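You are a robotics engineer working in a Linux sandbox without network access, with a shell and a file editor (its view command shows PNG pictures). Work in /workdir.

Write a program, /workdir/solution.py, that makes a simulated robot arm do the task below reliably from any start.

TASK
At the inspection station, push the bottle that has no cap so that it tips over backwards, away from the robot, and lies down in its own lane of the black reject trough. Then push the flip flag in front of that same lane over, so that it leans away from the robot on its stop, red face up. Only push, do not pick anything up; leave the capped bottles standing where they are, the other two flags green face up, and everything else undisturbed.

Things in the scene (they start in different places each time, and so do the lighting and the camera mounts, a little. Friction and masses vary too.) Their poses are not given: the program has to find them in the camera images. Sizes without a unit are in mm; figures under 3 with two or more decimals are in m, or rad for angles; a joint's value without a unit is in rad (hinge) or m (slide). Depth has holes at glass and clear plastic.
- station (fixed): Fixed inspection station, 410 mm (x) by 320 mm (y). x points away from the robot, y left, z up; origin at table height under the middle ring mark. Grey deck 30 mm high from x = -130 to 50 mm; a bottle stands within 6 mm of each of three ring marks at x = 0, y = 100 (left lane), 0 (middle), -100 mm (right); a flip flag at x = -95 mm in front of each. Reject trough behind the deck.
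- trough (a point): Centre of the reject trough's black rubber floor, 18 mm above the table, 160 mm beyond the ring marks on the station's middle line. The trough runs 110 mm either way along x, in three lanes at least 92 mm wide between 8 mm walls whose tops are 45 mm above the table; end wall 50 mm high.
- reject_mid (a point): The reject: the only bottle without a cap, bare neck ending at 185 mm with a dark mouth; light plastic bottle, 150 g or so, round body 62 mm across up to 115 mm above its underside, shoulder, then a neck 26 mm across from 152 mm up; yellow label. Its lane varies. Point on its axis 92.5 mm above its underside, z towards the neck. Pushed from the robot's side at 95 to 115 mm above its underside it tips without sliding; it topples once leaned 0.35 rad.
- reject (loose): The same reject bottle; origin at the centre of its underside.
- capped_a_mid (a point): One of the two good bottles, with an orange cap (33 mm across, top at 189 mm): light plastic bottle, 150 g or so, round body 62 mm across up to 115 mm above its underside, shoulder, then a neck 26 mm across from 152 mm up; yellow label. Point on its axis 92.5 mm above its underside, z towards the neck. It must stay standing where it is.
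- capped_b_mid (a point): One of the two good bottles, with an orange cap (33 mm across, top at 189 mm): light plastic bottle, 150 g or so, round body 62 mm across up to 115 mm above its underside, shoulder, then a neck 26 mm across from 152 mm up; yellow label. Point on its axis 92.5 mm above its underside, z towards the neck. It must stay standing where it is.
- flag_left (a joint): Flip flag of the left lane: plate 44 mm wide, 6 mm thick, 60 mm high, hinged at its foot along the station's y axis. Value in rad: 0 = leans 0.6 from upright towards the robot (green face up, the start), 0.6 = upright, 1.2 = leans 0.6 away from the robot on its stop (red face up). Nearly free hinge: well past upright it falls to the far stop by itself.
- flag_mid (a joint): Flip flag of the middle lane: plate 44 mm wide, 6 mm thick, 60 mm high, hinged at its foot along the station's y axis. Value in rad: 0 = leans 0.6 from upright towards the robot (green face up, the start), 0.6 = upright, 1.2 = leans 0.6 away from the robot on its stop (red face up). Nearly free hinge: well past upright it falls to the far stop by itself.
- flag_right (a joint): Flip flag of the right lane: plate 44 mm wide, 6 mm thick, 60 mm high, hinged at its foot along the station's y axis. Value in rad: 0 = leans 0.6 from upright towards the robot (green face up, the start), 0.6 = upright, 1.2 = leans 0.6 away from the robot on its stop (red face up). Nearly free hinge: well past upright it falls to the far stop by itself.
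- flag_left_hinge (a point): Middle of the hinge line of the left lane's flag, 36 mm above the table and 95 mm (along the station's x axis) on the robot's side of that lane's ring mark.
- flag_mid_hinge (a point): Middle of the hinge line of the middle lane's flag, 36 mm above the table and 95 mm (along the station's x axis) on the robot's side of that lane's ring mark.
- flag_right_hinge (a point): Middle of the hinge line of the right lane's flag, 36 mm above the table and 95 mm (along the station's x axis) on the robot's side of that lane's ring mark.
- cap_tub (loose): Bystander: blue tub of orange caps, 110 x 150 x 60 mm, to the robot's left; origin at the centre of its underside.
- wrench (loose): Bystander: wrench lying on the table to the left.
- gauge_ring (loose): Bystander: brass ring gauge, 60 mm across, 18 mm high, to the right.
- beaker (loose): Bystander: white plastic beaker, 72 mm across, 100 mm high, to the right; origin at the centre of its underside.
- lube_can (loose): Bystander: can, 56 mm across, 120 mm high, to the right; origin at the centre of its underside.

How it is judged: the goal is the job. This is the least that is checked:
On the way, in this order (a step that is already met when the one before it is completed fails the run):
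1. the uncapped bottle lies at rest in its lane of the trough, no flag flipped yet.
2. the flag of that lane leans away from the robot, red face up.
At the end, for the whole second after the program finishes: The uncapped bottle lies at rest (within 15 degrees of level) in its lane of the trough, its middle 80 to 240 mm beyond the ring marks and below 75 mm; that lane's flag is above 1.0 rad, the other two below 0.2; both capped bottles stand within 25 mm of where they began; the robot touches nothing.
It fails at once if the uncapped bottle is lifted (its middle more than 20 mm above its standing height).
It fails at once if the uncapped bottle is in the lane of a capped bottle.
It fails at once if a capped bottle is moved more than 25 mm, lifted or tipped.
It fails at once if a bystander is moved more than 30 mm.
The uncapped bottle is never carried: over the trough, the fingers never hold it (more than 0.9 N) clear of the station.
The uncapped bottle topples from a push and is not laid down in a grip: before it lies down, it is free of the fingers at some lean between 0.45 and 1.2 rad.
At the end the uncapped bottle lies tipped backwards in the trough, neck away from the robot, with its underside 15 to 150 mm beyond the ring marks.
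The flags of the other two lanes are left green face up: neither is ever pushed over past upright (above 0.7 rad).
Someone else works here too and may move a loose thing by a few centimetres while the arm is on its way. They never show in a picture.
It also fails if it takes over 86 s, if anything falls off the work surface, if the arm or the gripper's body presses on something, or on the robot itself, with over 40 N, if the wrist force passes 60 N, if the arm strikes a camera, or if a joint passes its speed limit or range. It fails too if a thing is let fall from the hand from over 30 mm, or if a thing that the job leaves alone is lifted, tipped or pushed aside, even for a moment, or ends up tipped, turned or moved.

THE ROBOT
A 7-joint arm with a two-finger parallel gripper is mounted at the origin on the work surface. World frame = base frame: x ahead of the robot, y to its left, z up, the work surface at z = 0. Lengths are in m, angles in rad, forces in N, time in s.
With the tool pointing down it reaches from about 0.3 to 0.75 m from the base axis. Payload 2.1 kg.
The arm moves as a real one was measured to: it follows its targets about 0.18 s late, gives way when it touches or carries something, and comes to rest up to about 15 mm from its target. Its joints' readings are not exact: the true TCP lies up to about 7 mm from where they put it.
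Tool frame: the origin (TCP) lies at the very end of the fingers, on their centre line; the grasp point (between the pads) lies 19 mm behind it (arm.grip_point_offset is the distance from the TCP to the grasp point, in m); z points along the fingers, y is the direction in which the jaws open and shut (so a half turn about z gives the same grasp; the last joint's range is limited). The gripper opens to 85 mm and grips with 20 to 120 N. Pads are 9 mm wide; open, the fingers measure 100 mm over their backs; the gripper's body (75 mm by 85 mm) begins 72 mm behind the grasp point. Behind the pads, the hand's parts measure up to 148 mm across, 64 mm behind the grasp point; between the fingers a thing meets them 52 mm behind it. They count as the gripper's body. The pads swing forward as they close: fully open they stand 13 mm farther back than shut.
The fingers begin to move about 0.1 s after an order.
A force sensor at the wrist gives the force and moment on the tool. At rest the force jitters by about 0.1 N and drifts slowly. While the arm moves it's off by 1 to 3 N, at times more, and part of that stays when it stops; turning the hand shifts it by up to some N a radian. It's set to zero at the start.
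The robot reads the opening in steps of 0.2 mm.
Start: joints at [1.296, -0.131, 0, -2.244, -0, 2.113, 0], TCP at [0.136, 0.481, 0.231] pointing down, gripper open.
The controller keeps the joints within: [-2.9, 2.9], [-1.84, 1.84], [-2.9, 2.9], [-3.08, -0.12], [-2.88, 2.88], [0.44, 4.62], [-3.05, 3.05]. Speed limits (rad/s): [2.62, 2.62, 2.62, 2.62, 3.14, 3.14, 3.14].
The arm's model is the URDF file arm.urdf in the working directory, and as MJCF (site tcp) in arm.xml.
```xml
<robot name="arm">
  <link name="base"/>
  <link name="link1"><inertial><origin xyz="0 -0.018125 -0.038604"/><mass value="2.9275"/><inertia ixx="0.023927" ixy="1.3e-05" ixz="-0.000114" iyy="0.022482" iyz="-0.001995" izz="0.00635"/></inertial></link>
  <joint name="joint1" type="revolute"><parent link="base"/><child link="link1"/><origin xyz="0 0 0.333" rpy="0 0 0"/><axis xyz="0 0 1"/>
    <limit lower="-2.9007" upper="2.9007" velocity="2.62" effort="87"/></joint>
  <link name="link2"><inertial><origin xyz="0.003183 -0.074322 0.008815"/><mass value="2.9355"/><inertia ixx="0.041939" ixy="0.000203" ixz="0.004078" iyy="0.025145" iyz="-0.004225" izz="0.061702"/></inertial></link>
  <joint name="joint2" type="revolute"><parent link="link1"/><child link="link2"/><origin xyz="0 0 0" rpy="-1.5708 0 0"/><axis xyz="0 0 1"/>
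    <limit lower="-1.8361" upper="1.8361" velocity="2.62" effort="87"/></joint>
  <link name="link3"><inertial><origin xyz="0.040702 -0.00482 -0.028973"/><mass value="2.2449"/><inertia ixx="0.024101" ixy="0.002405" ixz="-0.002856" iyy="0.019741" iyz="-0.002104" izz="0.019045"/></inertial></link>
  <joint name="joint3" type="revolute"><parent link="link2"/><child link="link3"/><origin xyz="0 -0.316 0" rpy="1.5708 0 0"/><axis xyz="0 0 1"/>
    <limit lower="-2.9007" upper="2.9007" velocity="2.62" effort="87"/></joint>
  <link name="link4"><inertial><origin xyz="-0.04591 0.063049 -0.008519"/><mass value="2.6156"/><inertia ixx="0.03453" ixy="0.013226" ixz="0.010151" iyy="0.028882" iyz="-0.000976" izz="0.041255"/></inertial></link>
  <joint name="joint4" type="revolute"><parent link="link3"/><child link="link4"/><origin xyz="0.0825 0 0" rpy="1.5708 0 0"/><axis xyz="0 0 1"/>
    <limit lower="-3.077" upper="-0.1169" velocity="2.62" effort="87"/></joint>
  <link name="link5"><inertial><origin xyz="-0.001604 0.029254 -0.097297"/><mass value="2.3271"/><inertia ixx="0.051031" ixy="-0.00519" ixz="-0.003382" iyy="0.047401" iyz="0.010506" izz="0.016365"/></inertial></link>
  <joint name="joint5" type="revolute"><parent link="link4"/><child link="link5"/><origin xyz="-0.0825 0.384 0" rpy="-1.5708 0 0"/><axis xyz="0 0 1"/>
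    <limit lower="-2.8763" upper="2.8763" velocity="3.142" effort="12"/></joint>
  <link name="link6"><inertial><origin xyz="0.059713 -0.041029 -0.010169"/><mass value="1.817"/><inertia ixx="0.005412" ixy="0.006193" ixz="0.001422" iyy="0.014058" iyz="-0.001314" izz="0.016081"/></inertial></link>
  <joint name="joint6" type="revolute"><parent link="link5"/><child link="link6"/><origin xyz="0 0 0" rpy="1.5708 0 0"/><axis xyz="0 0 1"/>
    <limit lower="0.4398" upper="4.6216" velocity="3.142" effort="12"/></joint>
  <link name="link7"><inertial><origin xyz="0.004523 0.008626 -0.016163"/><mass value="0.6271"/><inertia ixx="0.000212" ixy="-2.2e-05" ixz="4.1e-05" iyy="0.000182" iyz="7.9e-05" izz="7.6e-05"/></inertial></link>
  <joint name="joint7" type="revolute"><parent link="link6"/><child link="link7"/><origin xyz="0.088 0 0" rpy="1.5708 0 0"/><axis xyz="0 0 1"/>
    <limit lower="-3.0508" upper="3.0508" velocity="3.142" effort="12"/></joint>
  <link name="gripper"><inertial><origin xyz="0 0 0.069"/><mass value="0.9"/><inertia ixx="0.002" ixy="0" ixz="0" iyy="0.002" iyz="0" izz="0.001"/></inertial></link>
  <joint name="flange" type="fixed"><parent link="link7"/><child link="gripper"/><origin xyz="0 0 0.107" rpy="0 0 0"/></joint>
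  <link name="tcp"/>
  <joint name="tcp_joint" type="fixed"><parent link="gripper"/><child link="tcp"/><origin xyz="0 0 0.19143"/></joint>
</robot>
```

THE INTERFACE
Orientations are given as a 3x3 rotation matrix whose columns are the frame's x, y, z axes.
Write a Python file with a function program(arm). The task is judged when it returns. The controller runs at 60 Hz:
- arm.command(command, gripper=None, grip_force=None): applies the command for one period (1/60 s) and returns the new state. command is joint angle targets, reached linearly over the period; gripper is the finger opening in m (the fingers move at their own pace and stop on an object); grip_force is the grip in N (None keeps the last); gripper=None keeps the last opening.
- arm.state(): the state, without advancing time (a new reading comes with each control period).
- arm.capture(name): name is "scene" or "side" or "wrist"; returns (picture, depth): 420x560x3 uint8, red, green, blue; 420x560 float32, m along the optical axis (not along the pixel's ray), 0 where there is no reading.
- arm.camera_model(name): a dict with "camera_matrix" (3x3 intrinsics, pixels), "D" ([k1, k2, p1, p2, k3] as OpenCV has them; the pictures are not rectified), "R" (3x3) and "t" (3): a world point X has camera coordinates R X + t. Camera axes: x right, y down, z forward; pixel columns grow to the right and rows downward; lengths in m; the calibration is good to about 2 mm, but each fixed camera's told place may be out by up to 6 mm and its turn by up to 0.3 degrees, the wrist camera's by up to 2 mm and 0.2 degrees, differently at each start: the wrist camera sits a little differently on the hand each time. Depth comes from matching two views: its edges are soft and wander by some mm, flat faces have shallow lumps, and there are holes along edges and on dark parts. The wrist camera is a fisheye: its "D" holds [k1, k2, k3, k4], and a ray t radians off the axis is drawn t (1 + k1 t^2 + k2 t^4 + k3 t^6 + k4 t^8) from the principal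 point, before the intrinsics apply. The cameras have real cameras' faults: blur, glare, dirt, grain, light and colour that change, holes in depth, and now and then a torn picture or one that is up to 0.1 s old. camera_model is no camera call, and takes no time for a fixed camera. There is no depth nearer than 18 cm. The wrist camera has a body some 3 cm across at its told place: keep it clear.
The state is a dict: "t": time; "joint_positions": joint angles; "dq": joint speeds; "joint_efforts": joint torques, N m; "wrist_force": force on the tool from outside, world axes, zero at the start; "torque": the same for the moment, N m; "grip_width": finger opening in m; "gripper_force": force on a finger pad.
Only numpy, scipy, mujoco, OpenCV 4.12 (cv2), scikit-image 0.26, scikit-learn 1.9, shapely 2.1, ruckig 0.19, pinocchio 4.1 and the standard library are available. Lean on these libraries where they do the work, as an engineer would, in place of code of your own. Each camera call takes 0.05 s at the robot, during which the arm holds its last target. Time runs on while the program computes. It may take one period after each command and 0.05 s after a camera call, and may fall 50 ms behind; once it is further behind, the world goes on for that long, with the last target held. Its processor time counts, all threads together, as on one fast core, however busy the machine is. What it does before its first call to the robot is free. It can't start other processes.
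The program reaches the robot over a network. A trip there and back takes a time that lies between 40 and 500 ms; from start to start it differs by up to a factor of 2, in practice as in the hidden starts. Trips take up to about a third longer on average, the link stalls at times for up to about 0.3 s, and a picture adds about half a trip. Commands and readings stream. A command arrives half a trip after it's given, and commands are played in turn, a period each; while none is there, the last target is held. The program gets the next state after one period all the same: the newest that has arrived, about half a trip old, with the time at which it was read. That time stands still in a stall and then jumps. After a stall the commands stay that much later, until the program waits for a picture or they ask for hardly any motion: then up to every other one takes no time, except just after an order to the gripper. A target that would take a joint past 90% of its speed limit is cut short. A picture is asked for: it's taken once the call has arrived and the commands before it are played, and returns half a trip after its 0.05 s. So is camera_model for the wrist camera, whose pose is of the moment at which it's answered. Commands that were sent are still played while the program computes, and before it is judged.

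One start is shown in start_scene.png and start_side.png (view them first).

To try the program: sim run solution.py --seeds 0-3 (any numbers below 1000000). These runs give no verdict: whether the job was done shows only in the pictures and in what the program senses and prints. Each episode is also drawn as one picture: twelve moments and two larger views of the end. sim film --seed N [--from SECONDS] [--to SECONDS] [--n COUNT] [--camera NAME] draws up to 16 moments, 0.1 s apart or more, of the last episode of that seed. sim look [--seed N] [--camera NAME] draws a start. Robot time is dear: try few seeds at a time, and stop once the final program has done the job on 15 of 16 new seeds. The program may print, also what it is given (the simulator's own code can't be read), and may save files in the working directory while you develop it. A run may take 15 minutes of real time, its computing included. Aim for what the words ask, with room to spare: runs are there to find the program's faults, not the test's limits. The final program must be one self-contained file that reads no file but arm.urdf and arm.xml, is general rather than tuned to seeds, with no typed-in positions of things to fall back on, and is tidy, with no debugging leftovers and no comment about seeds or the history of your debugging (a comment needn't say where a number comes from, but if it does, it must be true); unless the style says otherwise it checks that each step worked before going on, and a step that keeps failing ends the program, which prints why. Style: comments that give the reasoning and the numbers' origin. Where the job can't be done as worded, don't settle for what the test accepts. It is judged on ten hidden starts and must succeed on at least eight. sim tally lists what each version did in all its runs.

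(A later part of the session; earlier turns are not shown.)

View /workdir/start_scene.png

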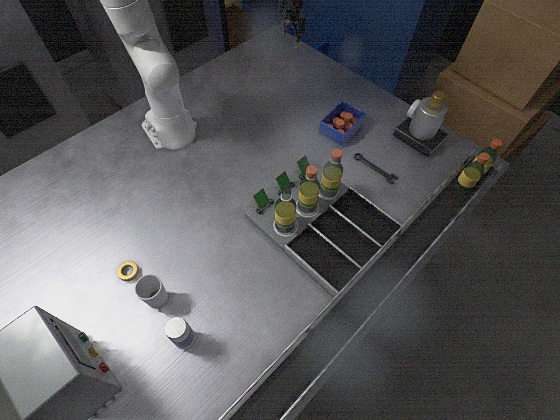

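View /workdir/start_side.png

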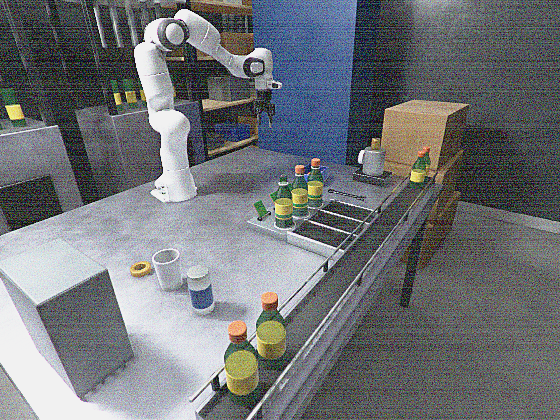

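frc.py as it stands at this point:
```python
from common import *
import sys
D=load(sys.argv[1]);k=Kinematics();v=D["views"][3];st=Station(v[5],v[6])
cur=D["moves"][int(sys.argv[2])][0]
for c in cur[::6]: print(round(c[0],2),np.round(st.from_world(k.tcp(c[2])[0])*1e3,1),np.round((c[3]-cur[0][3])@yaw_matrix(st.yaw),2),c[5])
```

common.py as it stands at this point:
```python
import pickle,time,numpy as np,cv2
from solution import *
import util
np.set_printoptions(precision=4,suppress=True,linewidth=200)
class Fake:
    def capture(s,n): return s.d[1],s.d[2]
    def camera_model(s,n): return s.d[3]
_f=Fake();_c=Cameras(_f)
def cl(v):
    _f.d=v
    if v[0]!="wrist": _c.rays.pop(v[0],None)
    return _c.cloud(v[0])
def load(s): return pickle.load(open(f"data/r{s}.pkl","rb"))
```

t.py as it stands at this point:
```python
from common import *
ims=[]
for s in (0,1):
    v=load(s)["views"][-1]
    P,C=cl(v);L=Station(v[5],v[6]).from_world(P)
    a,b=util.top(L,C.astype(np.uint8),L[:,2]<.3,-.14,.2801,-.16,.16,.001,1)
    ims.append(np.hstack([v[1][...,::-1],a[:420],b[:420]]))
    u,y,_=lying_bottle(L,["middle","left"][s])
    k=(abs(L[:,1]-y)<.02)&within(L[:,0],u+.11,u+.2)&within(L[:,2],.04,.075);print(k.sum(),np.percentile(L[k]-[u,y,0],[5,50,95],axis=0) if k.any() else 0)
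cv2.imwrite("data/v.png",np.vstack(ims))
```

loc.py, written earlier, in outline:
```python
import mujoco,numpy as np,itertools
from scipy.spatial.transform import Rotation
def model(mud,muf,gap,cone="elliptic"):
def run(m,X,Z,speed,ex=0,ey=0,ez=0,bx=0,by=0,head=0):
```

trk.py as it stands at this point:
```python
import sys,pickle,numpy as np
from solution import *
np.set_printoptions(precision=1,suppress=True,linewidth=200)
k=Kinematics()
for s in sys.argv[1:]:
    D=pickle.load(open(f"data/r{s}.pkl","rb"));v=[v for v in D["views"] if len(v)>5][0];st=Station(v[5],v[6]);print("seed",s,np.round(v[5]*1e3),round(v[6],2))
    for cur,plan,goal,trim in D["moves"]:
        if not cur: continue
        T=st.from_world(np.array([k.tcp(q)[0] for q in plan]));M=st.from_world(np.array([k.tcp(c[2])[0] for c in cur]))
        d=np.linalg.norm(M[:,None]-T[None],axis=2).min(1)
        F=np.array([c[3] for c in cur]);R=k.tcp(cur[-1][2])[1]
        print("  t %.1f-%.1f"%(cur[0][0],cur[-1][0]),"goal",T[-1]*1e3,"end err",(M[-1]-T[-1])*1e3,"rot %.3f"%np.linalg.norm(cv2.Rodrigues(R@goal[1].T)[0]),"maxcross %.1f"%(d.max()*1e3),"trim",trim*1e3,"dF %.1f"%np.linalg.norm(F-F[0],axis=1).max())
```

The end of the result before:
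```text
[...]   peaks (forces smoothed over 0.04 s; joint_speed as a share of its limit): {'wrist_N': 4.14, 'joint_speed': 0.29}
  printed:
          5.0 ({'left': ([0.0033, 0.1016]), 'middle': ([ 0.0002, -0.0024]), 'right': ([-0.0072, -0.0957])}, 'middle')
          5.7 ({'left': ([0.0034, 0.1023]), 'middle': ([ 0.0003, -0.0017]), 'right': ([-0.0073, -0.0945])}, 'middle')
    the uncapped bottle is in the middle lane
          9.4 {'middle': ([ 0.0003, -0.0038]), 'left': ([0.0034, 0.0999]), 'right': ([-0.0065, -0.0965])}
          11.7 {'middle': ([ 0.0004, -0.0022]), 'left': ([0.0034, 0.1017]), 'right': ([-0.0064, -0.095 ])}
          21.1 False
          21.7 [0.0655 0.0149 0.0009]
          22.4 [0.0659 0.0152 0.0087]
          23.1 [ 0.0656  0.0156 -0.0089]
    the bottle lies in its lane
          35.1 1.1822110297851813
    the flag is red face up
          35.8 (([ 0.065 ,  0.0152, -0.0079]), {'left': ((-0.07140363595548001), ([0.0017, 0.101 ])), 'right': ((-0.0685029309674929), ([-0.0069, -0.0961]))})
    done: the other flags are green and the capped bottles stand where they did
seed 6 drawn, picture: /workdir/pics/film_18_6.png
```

```bash
cd /workdir; python frc.py 3 3; cat solution.py > exp.py; cat >> exp.py <<'E'
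import pickle
def program(arm):
    j=Job(arm);j.survey();j.descend(j.plan_push().stop(LOOK_FAR),FORK_GAP);j.line_up();push=j.plan_push();V=[]
    for s in push.stroke():
        j.go([s],.03)
        F=np.mean([arm.command(arm_last[0])["wrist_force"] for _ in range(0)] or [j.mover.state["wrist_force"]],axis=0)
        V.append((j.station.from_world(j.mover.tcp()),[(n,*arm.capture(n),arm.camera_model(n)) for n in("side","scene","wrist")]))
        print(np.round(V[-1][0]*1e3),np.round(F,2))
    pickle.dump((j.station.origin,j.station.yaw,push.axis,V),open("data/exp.pkl","wb"))
E
sim run exp.py --seeds 3
cat > t.py <<'E'
from common import *
o,a,ax,V=pickle.load(open("data/exp.pkl","rb"));st=Station(o,a);rows=[[],[],[]]
for tcp,vs in V:
    for r,v in zip(rows,vs):
        m=v[3]
        if v[0]=="wrist": r.append(cv2.resize(v[1][60:400,140:420,::-1],(270,330)));continue
        p=m["camera_matrix"]@(m["R"]@st.pose(np.r_[ax,.12],0)[0]+m["t"]);u,w=(p[:2]/p[2]).astype(int)
        r.append(cv2.resize(v[1][w-55:w+55,u-45:u+45,::-1],(270,330),interpolation=cv2.INTER_CUBIC))
cv2.imwrite("data/v.png",np.vstack([np.hstack(r) for r in rows]))
E
python t.py
```

View /workdir/data/v.png

```text
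11.47 [-57.6 -97.9 127.9] [0. 0. 0.] 0.029920000000000002
11.57 [-57.6 -97.9 127.9] [-0.16 -0.12  0.04] 0.029920000000000002
11.68 [-57.6 -97.9 127.9] [-0.13 -0.28  0.04] 0.029920000000000002
11.78 [-57.6 -97.9 127.9] [ 0.05 -0.08  0.11] 0.029920000000000002
11.88 [-57.4 -98.  127.8] [ 0.18 -0.07  0.2 ] 0.029920000000000002
11.97 [-56.5 -98.1 127.5] [ 0.16  0.05 -0.24] 0.029920000000000002
12.07 [-54.8 -98.2 126.7] [ 0.05 -0.78 -0.23] 0.029920000000000002
12.18 [-52.3 -98.1 125.8] [ 0.24 -0.22  0.61] 0.029920000000000002
12.28 [-49.  -98.  125.3] [-0.17 -0.15  0.74] 0.029920000000000002
12.38 [-44.9 -97.9 125.6] [-0.16  0.26  0.15] 0.029920000000000002
12.48 [-40.7 -97.8 126.9] [ 0.13 -0.24 -0.34] 0.029920000000000002
12.57 [-36.6 -97.8 128.9] [ 0.39  0.19 -0.26] 0.029920000000000002
12.68 [-31.8 -97.9 131.8] [0.17 0.18 0.23] 0.029920000000000002
12.78 [-27.  -98.2 134.3] [-0.04 -0.14  0.08] 0.030080000000000003
12.88 [-22.1 -98.4 136.6] [-0.32 -0.11 -0.01] 0.030080000000000003
12.97 [-16.9 -98.7 138.7] [ 0.35  0.39 -0.34] 0.030080000000000003
13.07 [-11.5 -99.  140.5] [-0.35 -0.98  0.39] 0.030080000000000003
13.18 [ -5.6 -99.2 142.3] [-0.31 -0.05 -0.18] 0.030080000000000003
13.28 [ -0.6 -99.3 143.5] [-0.85 -1.65  0.02] 0.030080000000000003
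13.38 [  4.5 -99.2 144.5] [ 0.91 -0.85  1.46] 0.030080000000000003
13.47 [  9.4 -99.2 145.3] [ 0.29 -0.43  0.48] 0.030080000000000003
13.57 [ 13.7 -99.  145.9] [-0.69 -0.25 -1.12] 0.030080000000000003
13.68 [ 17.5 -98.8 146.2] [-0.32 -0.4   0.32] 0.030080000000000003
13.78 [ 20.6 -98.6 146.4] [-0.56 -0.83  1.28] 0.030080000000000003
13.88 [ 22.8 -98.3 146.5] [-0.48 -0.85  0.28] 0.030080000000000003
13.98 [ 24.2 -98.1 146.5] [-0.58  0.03  0.43] 0.030080000000000003
14.08 [ 24.7 -97.9 146.5] [-0.57  0.17  0.37] 0.030080000000000003
14.18 [ 24.8 -97.9 146.6] [-0.18 -0.08  0.39] 0.029920000000000002
seed 3: ran (33.01 s, 0.75 s of it while the program computed)
  peaks (forces smoothed over 0.04 s; joint_speed as a share of its limit): {'wrist_N': 1.05, 'joint_speed': 0.25}
  printed:
    the uncapped bottle is in the right lane
    [-37. -98. 128.] [-0.15 -1.61  0.16]
    [-29. -98. 132.] [-0.51 -1.88  0.09]
    [-21. -98. 136.] [-0.44 -1.5   0.17]
    [-12. -98. 139.] [-0.29 -1.1   0.52]
    [ -3. -98. 142.] [-0.38 -1.58  0.64]
    [  6. -98. 145.] [-0.54 -1.31 -0.04]
    [ 16. -98. 146.] [-0.55 -1.9  -0.15]
    [ 25. -98. 147.] [-0.14 -1.65  0.82]
seed 3 drawn, picture: /workdir/pics/film_19_3.png
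1 run
```

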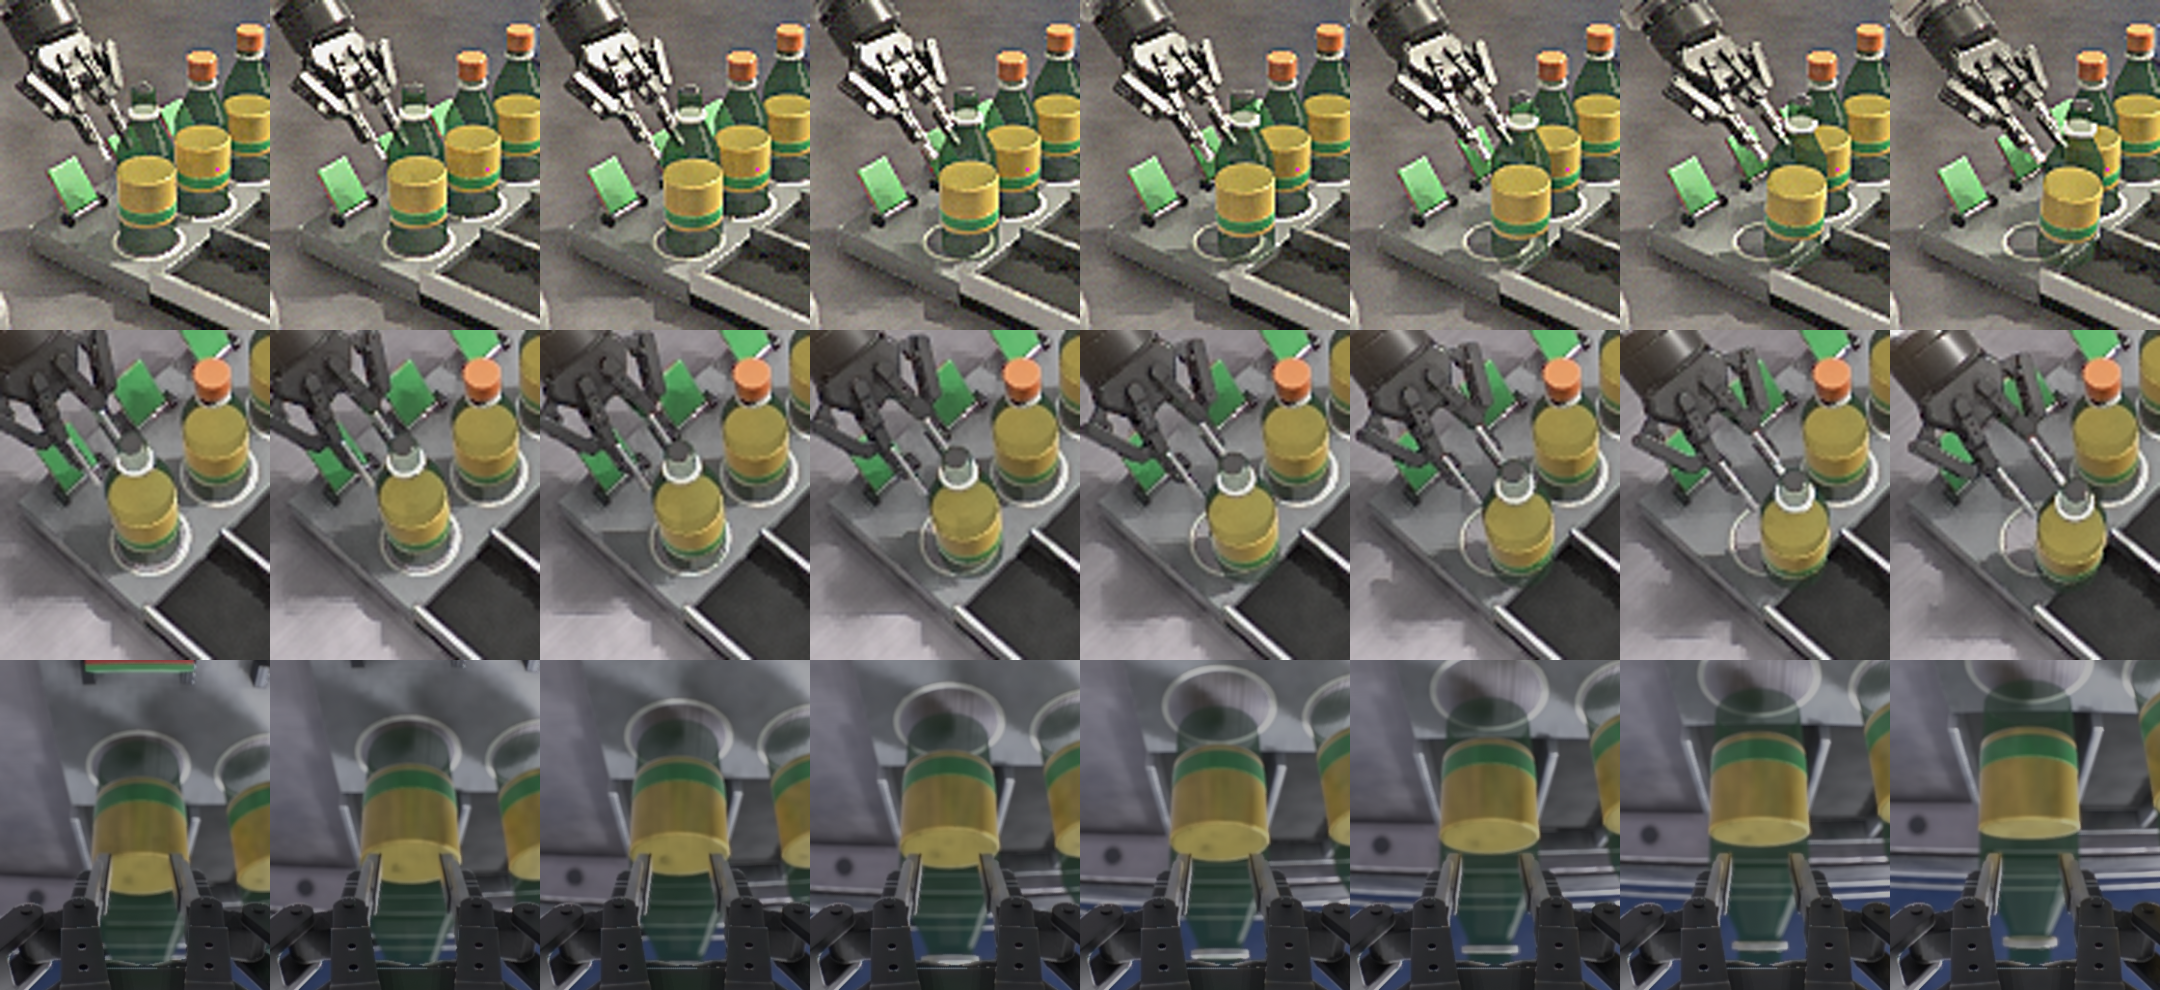

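```bash
cd /workdir; cat > t.py <<'E'
from common import *
o,a,ax,V=pickle.load(open("data/exp.pkl","rb"));st=Station(o,a);print(ax)
for tcp,vs in V:
    out=[]
    for v in vs:
        P,C=cl(v);L=st.from_world(P)
        k=within(L[:,2],.06,.135)&within(L[:,0],-.045,.1)&(abs(L[:,1]-ax[1])<.04)
        Q=thin(L[k],1500)
        if len(Q)<50: out.append(None);continue
        f=lambda p:np.linalg.norm(np.cross(Q-[p[0],p[1],.095],np.array([p[2],p[3],1])/np.linalg.norm([p[2],p[3],1])),axis=1)-.031
        r=least_squares(f,[tcp[0]+.025,ax[1],0,0],loss="cauchy",f_scale=.002)
        out.append((np.round(r.x*[1e3,1e3,1,1],2).tolist(),np.round(np.percentile(Q[abs(r.fun)<.002,2],[2,98])*1e3).tolist()))
        if v[0]=="scene":
            k=within(L[:,2],.205,.24)&within(L[:,0],-.02,.12)&(abs(L[:,1]-ax[1])<.02)&(L[:,0]>tcp[0]+.01); m=np.round(np.median(L[k],axis=0)*1e3,1)
    print(np.round(tcp*1e3),out[0],out[2],"mouth",m)
E
python t.py
```

```text
[-0.0021 -0.0986]
[-37. -98. 128.] ([2.16, -89.79, -0.01, 0.05], [67.0, 111.0]) ([-2.45, -98.08, -0.0, 0.0], [68.0, 119.0]) mouth [ -4.3 -93.1 209.3]
[-29. -98. 132.] ([2.82, -90.5, -0.0, -0.01], [65.0, 112.0]) ([-1.0, -98.25, -0.01, 0.01], [68.0, 119.0]) mouth [ -3.2 -93.4 208.8]
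[-21. -98. 136.] ([12.64, -91.26, 0.05, 0.03], [68.0, 112.0]) ([7.06, -99.0, -0.0, 0.01], [68.0, 119.0]) mouth [  5.4 -95.2 208.3]
[-12. -98. 139.] ([19.61, -91.72, 0.02, 0.03], [67.0, 111.0]) ([15.74, -99.36, -0.01, 0.01], [68.0, 119.0]) mouth [ 13.  -95.7 209.1]
[ -3. -98. 142.] ([28.48, -93.77, 0.07, 0.01], [67.0, 112.0]) ([24.44, -99.42, -0.0, 0.0], [67.0, 119.0]) mouth [ 22.9 -96.  209.9]
[  6. -98. 145.] ([35.27, -92.97, 0.04, 0.01], [66.0, 110.0]) ([31.7, -99.53, 0.03, 0.0], [69.0, 120.0]) mouth [ 38.1 -95.  210.4]
[ 16. -98. 146.] ([44.26, -92.32, 0.08, -0.01], [68.0, 111.0]) ([38.46, -99.59, 0.09, 0.0], [70.0, 122.0]) mouth [ 46.4 -95.4 209.3]
[ 25. -98. 147.] ([50.92, -92.99, 0.21, 0.05], [66.0, 110.0]) ([45.18, -99.62, 0.14, 0.01], [72.0, 123.0]) mouth [ 46.4 -95.4 209.3]
```

```bash
cd /workdir; cat > loc2.py <<'E'
from loc import *
import loc
def show(name,X,Z,gap,speed,muds,errs):
    print(name,speed,np.round(X*1e3),np.round(Z*1e3))
    for mud,muf in itertools.product(muds,[.4,1.2]):
        m=model(mud,muf,gap)
        print("  ",mud,muf,[("%d,%d,%.2f"%(r[0]*1e3,r[1]*1e3,r[2])) for r in [run(m,X,Z,speed,*e) for e in errs]])
def neck(h,end,t0=-.009):
    X=np.r_[-.04,np.linspace(t0-.008,end,12)];b=.031-t0;Rr=np.hypot(b,h)
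    return X,np.r_[h-.002,np.sqrt(Rr**2-(X[1:]-.031)**2)]
if __name__=="__main__":
    show("body arc",*arc(-.026,.103,.48),.03,.04,[.15,.2],[(0,0,0)])
    E=[(0,0,0),(-.005,0,-.004),(.004,0,.004),(0,.003,0),(-.004,.006,-.002)]
    for sp in(.04,.08): show("neck",*neck(.171,.095),.016,sp,[.1,.15,.2,.35,.7],E)
E
python loc2.py
```

```text
body arc 0.04 [-55. -34. -26. -18.  -9.   0.   9.  19.  28.] [ 98.  98. 103. 107. 111. 114. 116. 117. 118.]
   0.15 0.4 ['74,-13,1.57']
   0.15 1.2 ['75,3,1.57']
   0.2 0.4 ['71,-7,1.57']
   0.2 1.2 ['19,14,1.72']
neck 0.04 [-40. -17.  -7.   3.  14.  24.  34.  44.  54.  64.  75.  85.  95.] [169. 169. 171. 173. 175. 175. 176. 175. 174. 172. 170. 167. 164.]
   0.1 0.4 ['78,-4,1.57', '78,-3,1.57', '78,1,1.57', '78,15,1.57', '78,9,1.57']
   0.1 1.2 ['78,0,1.57', '78,-5,1.57', '78,-2,1.57', '79,15,1.57', '78,-15,1.57']
   0.15 0.4 ['73,-15,1.57', '74,2,1.57', '75,-14,1.57', '73,14,1.57', '75,0,1.57']
   0.15 1.2 ['8,14,1.75', '13,15,1.74', '9,14,1.75', '18,-14,1.72', '74,-15,1.57']
   0.2 0.4 ['22,15,1.72', '19,15,1.72', '19,15,1.72', '25,-11,1.71', '35,-4,1.70']
   0.2 1.2 ['18,15,1.72', '19,15,1.72', '19,14,1.72', '25,-11,1.71', '36,11,1.69']
   0.35 0.4 ['34,15,1.70', '34,15,1.70', '34,15,1.70', '40,-9,1.69', '44,15,1.68']
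   0.35 1.2 ['34,15,1.70', '34,-14,1.70', '35,14,1.70', '40,-8,1.69', '43,12,1.69']
   0.7 0.4 ['35,15,1.70', '35,15,1.70', '35,15,1.70', '40,-8,1.69', '37,-11,1.69']
   0.7 1.2 ['35,15,1.70', '35,15,1.70', '35,15,1.70', '40,-8,1.69', '37,-11,1.69']
neck 0.08 [-40. -17.  -7.   3.  14.  24.  34.  44.  54.  64.  75.  85.  95.] [169. 169. 171. 173. 175. 175. 176. 175. 174. 172. 170. 167. 164.]
   0.1 0.4 ['79,-13,1.57', '78,1,1.57', '79,-15,1.57', '79,14,1.57', '78,6,1.57']
   0.1 1.2 ['77,0,1.57', '79,1,1.57', '79,0,1.57', '79,-15,1.57', '79,14,1.57']
   0.15 0.4 ['8,15,1.75', '18,14,1.72', '10,15,1.74', '18,-11,1.72', '24,6,1.71']
   0.15 1.2 ['7,14,1.75', '11,14,1.74', '10,-15,1.74', '15,-12,1.73', '24,6,1.71']
   0.2 0.4 ['20,15,1.72', '18,15,1.72', '19,-15,1.72', '25,-10,1.71', '25,-2,1.71']
   0.2 1.2 ['19,15,1.72', '20,-15,1.72', '19,15,1.72', '25,-11,1.71', '25,-3,1.71']
   0.35 0.4 ['35,14,1.70', '34,14,1.70', '35,14,1.70', '39,-7,1.69', '37,-11,1.69']
   0.35 1.2 ['34,14,1.70', '35,13,1.70', '35,-14,1.70', '39,-7,1.69', '36,-12,1.69']
   0.7 0.4 ['35,15,1.70', '35,14,1.70', '35,15,1.70', '38,-12,1.69', '36,-15,1.69']
   0.7 1.2 ['35,15,1.70', '36,15,1.69', '35,15,1.69', '39,-6,1.69', '36,-15,1.69']
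```

```bash
cd /workdir; cat > loc3.py <<'E'
from loc2 import *
for bx in (.010,.016,.022,.028):
  for sp in (.06,):
    X,Z=neck(.171,.085);print("stage",bx,sp)
    for mud,muf in itertools.product([.1,.15,.2,.3,.6],[.4,1.2]):
        m=model(mud,muf,.016)
        print("  ",mud,muf,[("%d,%d,%.2f"%(r[0]*1e3,r[1]*1e3,r[2])) for r in [run(m,X,Z,sp,*e,bx=bx) for e in [(0,0,0),(-.005,0,-.004),(.004,0,.004),(0,.003,0),(-.004,.006,-.002)]]])
E
python loc3.py; python trk.py 6
```

```bash
cd /workdir; python frc.py 6 3 | tail -14; python frc.py 6 4|head -8;echo; python frc.py 6 7; cat > t.py <<'E'
from common import *
for s in (0,1,2,3,5,6):
    v=load(s)["views"][1];P,C=cl(v);L=Station(v[5],v[6]).from_world(P)
    k=within(L[:,0],.12,.4)&(abs(L[:,1])<.15)&within(L[:,2],.06,.2)
    print(s,v[5],round(v[6],2),"conveyor world x",np.percentile(P[k,0],[1,10]),"z",np.percentile(P[k,2],[10,50,95]),"station x per lane",[np.percentile(L[k&(abs(L[:,1]-y)<.03),0],3).round(3) for y in LANES.values() if (k&(abs(L[:,1]-y)<.03)).any()])
E
python t.py
```

```text
stage 0.01 0.06
   0.1 0.4 ['78,-2,1.57', '78,1,1.57', '77,0,1.57', '78,-14,1.57', '78,15,1.57']
   0.1 1.2 ['78,-15,1.57', '78,-14,1.57', '78,-14,1.57', '79,-15,1.57', '79,13,1.57']
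   0.15 0.4 ['26,14,1.71', '74,13,1.57', '27,15,1.71', '76,15,1.57', '75,15,1.57']
   0.15 1.2 ['18,15,1.72', '29,-5,1.70', '19,15,1.72', '24,10,1.71', '76,-15,1.57']
   0.2 0.4 ['29,15,1.70', '29,15,1.70', '30,15,1.70', '36,-8,1.69', '42,15,1.69']
   0.2 1.2 ['30,15,1.70', '31,14,1.70', '30,15,1.70', '35,-9,1.70', '40,15,1.69']
   0.3 0.4 ['43,14,1.69', '43,15,1.69', '43,15,1.69', '48,-6,1.68', '51,14,1.68']
   0.3 1.2 ['43,15,1.69', '42,-14,1.69', '42,14,1.69', '48,-6,1.68', '47,-1,1.68']
   0.6 0.4 ['45,14,1.68', '45,13,1.68', '45,14,1.68', '49,-9,1.68', '47,-13,1.68']
   0.6 1.2 ['45,14,1.68', '45,14,1.68', '45,11,1.68', '50,-6,1.68', '47,-13,1.68']
stage 0.016 0.06
   0.1 0.4 ['78,0,1.57', '78,1,1.57', '77,-14,1.57', '78,-14,1.57', '78,-1,1.57']
   0.1 1.2 ['77,-12,1.57', '77,-5,1.57', '78,15,1.57', '79,-14,1.57', '78,-4,1.57']
   0.15 0.4 ['74,-15,1.57', '73,-15,1.57', '73,0,1.57', '77,15,1.57', '74,14,1.57']
   0.15 1.2 ['25,15,1.71', '74,-14,1.57', '27,-14,1.71', '81,8,1.57', '74,1,1.57']
   0.2 0.4 ['36,15,1.69', '36,15,1.69', '36,15,1.69', '74,9,1.57', '62,11,1.57']
   0.2 1.2 ['36,15,1.69', '36,-10,1.69', '36,12,1.69', '74,-1,1.57', '57,-1,1.57']
   0.3 0.4 ['49,14,1.68', '49,15,1.68', '49,14,1.68', '53,-7,1.66', '51,15,1.57']
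   0.3 1.2 ['49,-5,1.68', '49,14,1.68', '49,9,1.68', '53,-6,1.66', '55,6,1.57']
   0.6 0.4 ['52,14,1.68', '51,14,1.68', '52,14,1.68', '51,-11,1.57', '53,-13,1.67']
   0.6 1.2 ['52,15,1.68', '52,13,1.68', '52,14,1.68', '52,-2,1.57', '53,-14,1.68']
stage 0.022 0.06
   0.1 0.4 ['77,0,1.57', '78,12,1.57', '77,0,1.57', '79,-14,1.57', '78,-14,1.57']
   0.1 1.2 ['79,-14,1.57', '79,-14,1.57', '78,-14,1.57', '78,0,1.57', '80,13,1.57']
   0.15 0.4 ['73,-1,1.57', '75,13,1.57', '78,14,1.57', '74,3,1.57', '74,14,1.57']
   0.15 1.2 ['75,-14,1.57', '73,-11,1.57', '74,-14,1.57', '74,-1,1.57', '75,14,1.57']
   0.2 0.4 ['71,14,1.57', '69,14,1.57', '70,-11,1.57', '72,0,1.57', '71,13,1.57']
   0.2 1.2 ['70,15,1.57', '70,-15,1.57', '70,15,1.57', '80,13,1.57', '70,-15,1.57']
   0.3 0.4 ['63,12,1.57', '65,-14,1.57', '65,14,1.57', '65,14,1.57', '64,-4,1.57']
   0.3 1.2 ['64,14,1.57', '64,4,1.57', '69,13,1.57', '81,14,1.57', '64,14,1.57']
   0.6 0.4 ['56,-4,1.57', '55,-4,1.57', '56,-4,1.57', '56,-5,1.57', '56,-5,1.57']
   0.6 1.2 ['56,-5,1.57', '55,-4,1.57', '56,-4,1.57', '56,-4,1.57', '56,-5,1.57']
stage 0.028 0.06
   0.1 0.4 ['79,-14,1.57', '79,2,1.57', '78,-12,1.57', '79,15,1.57', '79,-15,1.57']
   0.1 1.2 ['78,-13,1.57', '78,-15,1.57', '78,13,1.57', '79,15,1.57', '79,14,1.57']
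   0.15 0.4 ['74,3,1.57', '74,-1,1.57', '74,0,1.57', '74,14,1.57', '74,-15,1.57']
   0.15 1.2 ['73,15,1.57', '73,1,1.57', '74,-1,1.57', '73,13,1.57', '73,-15,1.57']
   0.2 0.4 ['69,-14,1.57', '69,-9,1.57', '70,15,1.57', '69,-12,1.57', '69,-3,1.57']
   0.2 1.2 ['69,-15,1.57', '69,-14,1.57', '70,-14,1.57', '69,-15,1.57', '69,-14,1.57']
   0.3 0.4 ['64,4,1.57', '64,-2,1.57', '64,4,1.57', '64,-3,1.57', '62,-9,1.57']
   0.3 1.2 ['64,4,1.57', '64,3,1.57', '64,-3,1.57', '64,-3,1.57', '64,4,1.57']
   0.6 0.4 ['56,5,1.57', '56,-3,1.57', '57,3,1.57', '57,2,1.57', '56,4,1.57']
   0.6 1.2 ['57,-3,1.57', '57,-6,1.57', '57,-3,1.57', '57,-4,1.57', '57,3,1.57']
seed 6 [601. -39.   4.] -0.05
  t 0.7-4.3 goal [-28.6   3.5 371. ] end err [ 0.3  1.4 -0.5] rot 0.002 maxcross 5.6 trim [0. 0. 0.] dF 6.8
  t 5.7-8.7 goal [-90.   -2.5 128.3] end err [-2.1  1.9 -0.7] rot 0.004 maxcross 8.0 trim [0. 0. 0.] dF 2.7
  t 9.4-11.0 goal [-59.6  -2.7 126.3] end err [-0.8  0.9 -0.2] rot 0.004 maxcross 3.0 trim [-0.  -0.1 -0.2] dF 1.4
  t 11.8-14.5 goal [ 22.8  -1.2 145.3] end err [-1.   1.3 -0.6] rot 0.005 maxcross 1.4 trim [ 0.1  0.2 -0.6] dF 1.7
  t 14.5-16.7 goal [-95.2  -3.  125.7] end err [-0.5  0.9 -1. ] rot 0.005 maxcross 4.6 trim [ 0.1  0.2 -0.6] dF 2.9
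  t 16.7-19.6 goal [-25.6   0.5 367.6] end err [0.9 1.5 0.4] rot 0.006 maxcross 3.6 trim [ 0.1  0.2 -0.6] dF 3.2
  t 23.1-26.8 goal [-154.6   -0.1   73.3] end err [0.6 1.4 0.5] rot 0.004 maxcross 4.3 trim [ 0.1  0.2 -0.6] dF 2.9
  t 26.9-29.4 goal [-84.6  -0.1  77.6] end err [ 0.4  0.1 -0.1] rot 0.007 maxcross 1.8 trim [ 0.1 -0.5 -1.8] dF 7.0
  t 29.5-30.7 goal [-84.6  -0.1 120.1] end err [ 1.9 -0.7  0.8] rot 0.009 maxcross 2.3 trim [ 0.1 -0.5 -1.8] dF 2.5
  t 30.7-33.4 goal [-19.6  -0.2 370.1] end err [ 0.4  0.6 -0.7] rot 0.007 maxcross 5.2 trim [ 0.1 -0.5 -1.8] dF 3.9
```

```text
13.15 [-21.1  -4.3 135.7] [ 0.74  1.14 -0.29] 0.030080000000000003
13.25 [-15.8  -4.4 138. ] [-0.23 -0.38 -1.1 ] 0.030080000000000003
13.35 [-10.3  -4.4 140.1] [-0.17 -0.74 -0.09] 0.030080000000000003
13.44 [ -5.1  -4.4 141.8] [-0.84  0.1  -0.01] 0.030080000000000003
13.54 [  0.4  -4.4 143.4] [-0.53  0.41  0.16] 0.030080000000000003
13.65 [  6.1  -4.3 144.7] [ 0.05 -0.08  0.11] 0.030080000000000003
13.75 [ 11.   -4.2 145.6] [0.82 0.14 0.99] 0.030080000000000003
13.85 [ 15.5  -4.  146.2] [ 0.51 -0.33  1.  ] 0.030080000000000003
13.94 [ 19.   -3.8 146.4] [-0.35 -0.01  0.38] 0.030080000000000003
14.05 [ 22.4  -3.4 146.6] [ 0.01 -0.06  0.63] 0.030080000000000003
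14.15 [ 24.8  -3.1 146.7] [-0.05  0.28  1.44] 0.030080000000000003
14.25 [ 26.1  -2.8 146.6] [-0.03 -0.18  0.71] 0.030080000000000003
14.35 [ 26.6  -2.5 146.5] [0.06 0.1  1.01] 0.030080000000000003
14.45 [ 26.8  -2.4 146.5] [-0.23  0.64  0.68] 0.029920000000000002
14.53 [ 26.8  -2.3 146.5] [0. 0. 0.] 0.029920000000000002
14.62 [ 26.8  -2.3 146.5] [-0.14 -0.02 -0.26] 0.029920000000000002
14.73 [ 26.8  -2.3 146.5] [-0.01 -0.15  0.07] 0.029920000000000002
14.82 [ 26.8  -2.3 146.5] [-0.11 -0.18 -0.25] 0.029920000000000002
14.93 [ 26.8  -2.3 146.5] [ 0.   -0.15 -0.17] 0.029920000000000002
15.03 [ 25.9  -1.9 145.9] [ 0.3  -0.71  0.13] 0.029920000000000002
15.13 [ 22.4  -0.8 145.2] [ 0.87  0.85 -0.49] 0.029920000000000002
15.23 [ 16.9  -0.1 144.8] [ 0.88 -0.12 -0.13] 0.029920000000000002

26.85 [-149.    -0.5   75.7] [0. 0. 0.] 0.0
26.94 [-148.9   -0.6   75.7] [-0.13  0.1  -0.23] 0.0
27.05 [-148.8   -0.6   75.7] [ 0.02 -0.01  0.06] 0.0
27.15 [-148.8   -0.7   75.7] [-0.01  0.07 -0.31] 0.0
27.24 [-148.8   -0.7   75.7] [-0.26  0.12 -0.06] 0.0
27.35 [-148.4   -0.8   75.3] [-0.15 -0.73  0.1 ] 0.0
27.44 [-147.2   -0.9   74.4] [-0.24 -0.12 -0.34] 0.0
27.54 [-145.2   -1.1   73.1] [-0.35  0.4  -0.75] 0.0
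27.65 [-142.1   -1.2   71.7] [ 0.44 -0.27 -0.83] 0.0
27.74 [-139.    -1.2   71. ] [-1.31 -0.34 -0.86] 0.0
27.85 [-134.5   -1.5   71.1] [-1.78 -0.23  0.27] 0.0
27.94 [-131.4   -1.3   72.4] [-1.41 -0.54  1.02] -0.0
28.05 [-126.6   -1.4   74.8] [-0.68 -0.47  0.27] -0.0
28.14 [-122.2   -1.5   77.2] [-0.7   0.26  0.74] 0.0
28.24 [-117.3   -1.8   79.3] [-0.61  0.46 -0.77] 0.0
28.35 [-111.9   -2.2   81.3] [ 1.07 -0.28 -0.37] 0.0
28.45 [-106.8   -2.5   82.7] [-0.11  0.69 -0.41] 0.0
28.55 [-101.8   -2.6   83.4] [-0.46  0.   -0.76] 0.0
28.65 [-97.1  -2.7  83.6] [-0.87 -0.21 -1.01] 0.0
28.75 [-92.7  -2.7  83.4] [ 0.24  0.02 -1.2 ] 0.0
28.85 [-88.8  -2.7  82.9] [ 0.39 -0.4  -0.3 ] 0.0
28.94 [-85.6  -2.7  82.2] [-0.74  0.76 -1.14] 0.0
29.05 [-82.7  -2.5  81.2] [-0.27 -0.21 -1.04] 0.0
29.15 [-80.8  -2.4  80.3] [-0.19 -0.49 -1.13] 0.0
29.24 [-79.8  -2.2  79.8] [ 0.02 -0.61 -0.88] 0.0
29.35 [-79.3  -2.1  79.4] [-0.2   0.07 -0.76] 0.0
29.45 [-79.2  -2.1  79.4] [-0.29 -0.04 -0.27] 0.0
0 [ 0.6084 -0.0556  0.005 ] -0.2 conveyor world x [0.8599 0.8625] z [0.075  0.0858 0.1092] station x per lane [np.float64(0.235), np.float64(0.255), np.float64(0.274)]
1 [0.6014 0.0953 0.0026] 0.17 conveyor world x [0.8632 0.8653] z [0.0728 0.0835 0.1075] station x per lane [np.float64(0.282), np.float64(0.264), np.float64(0.246)]
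2 [ 0.5858 -0.0469  0.0013] -0.17 conveyor world x [0.8626 0.8645] z [0.0717 0.0823 0.1072] station x per lane [np.float64(0.263), np.float64(0.278), np.float64(0.296)]
3 [ 0.5733 -0.0627  0.0029] 0.03 conveyor world x [0.8596 0.8621] z [0.0714 0.0838 0.1075] station x per lane [np.float64(0.291), np.float64(0.288), np.float64(0.284)]
5 [0.6167 0.0656 0.0028] -0.09 conveyor world x [0.8596 0.862 ] z [0.074  0.0833 0.1069] station x per lane [np.float64(0.235), np.float64(0.245), np.float64(0.252)]
6 [ 0.6009 -0.0388  0.0041] -0.05 conveyor world x [0.861 0.863] z [0.0743 0.0849 0.1083] station x per lane [np.float64(0.257), np.float64(0.261), np.float64(0.266)]
```

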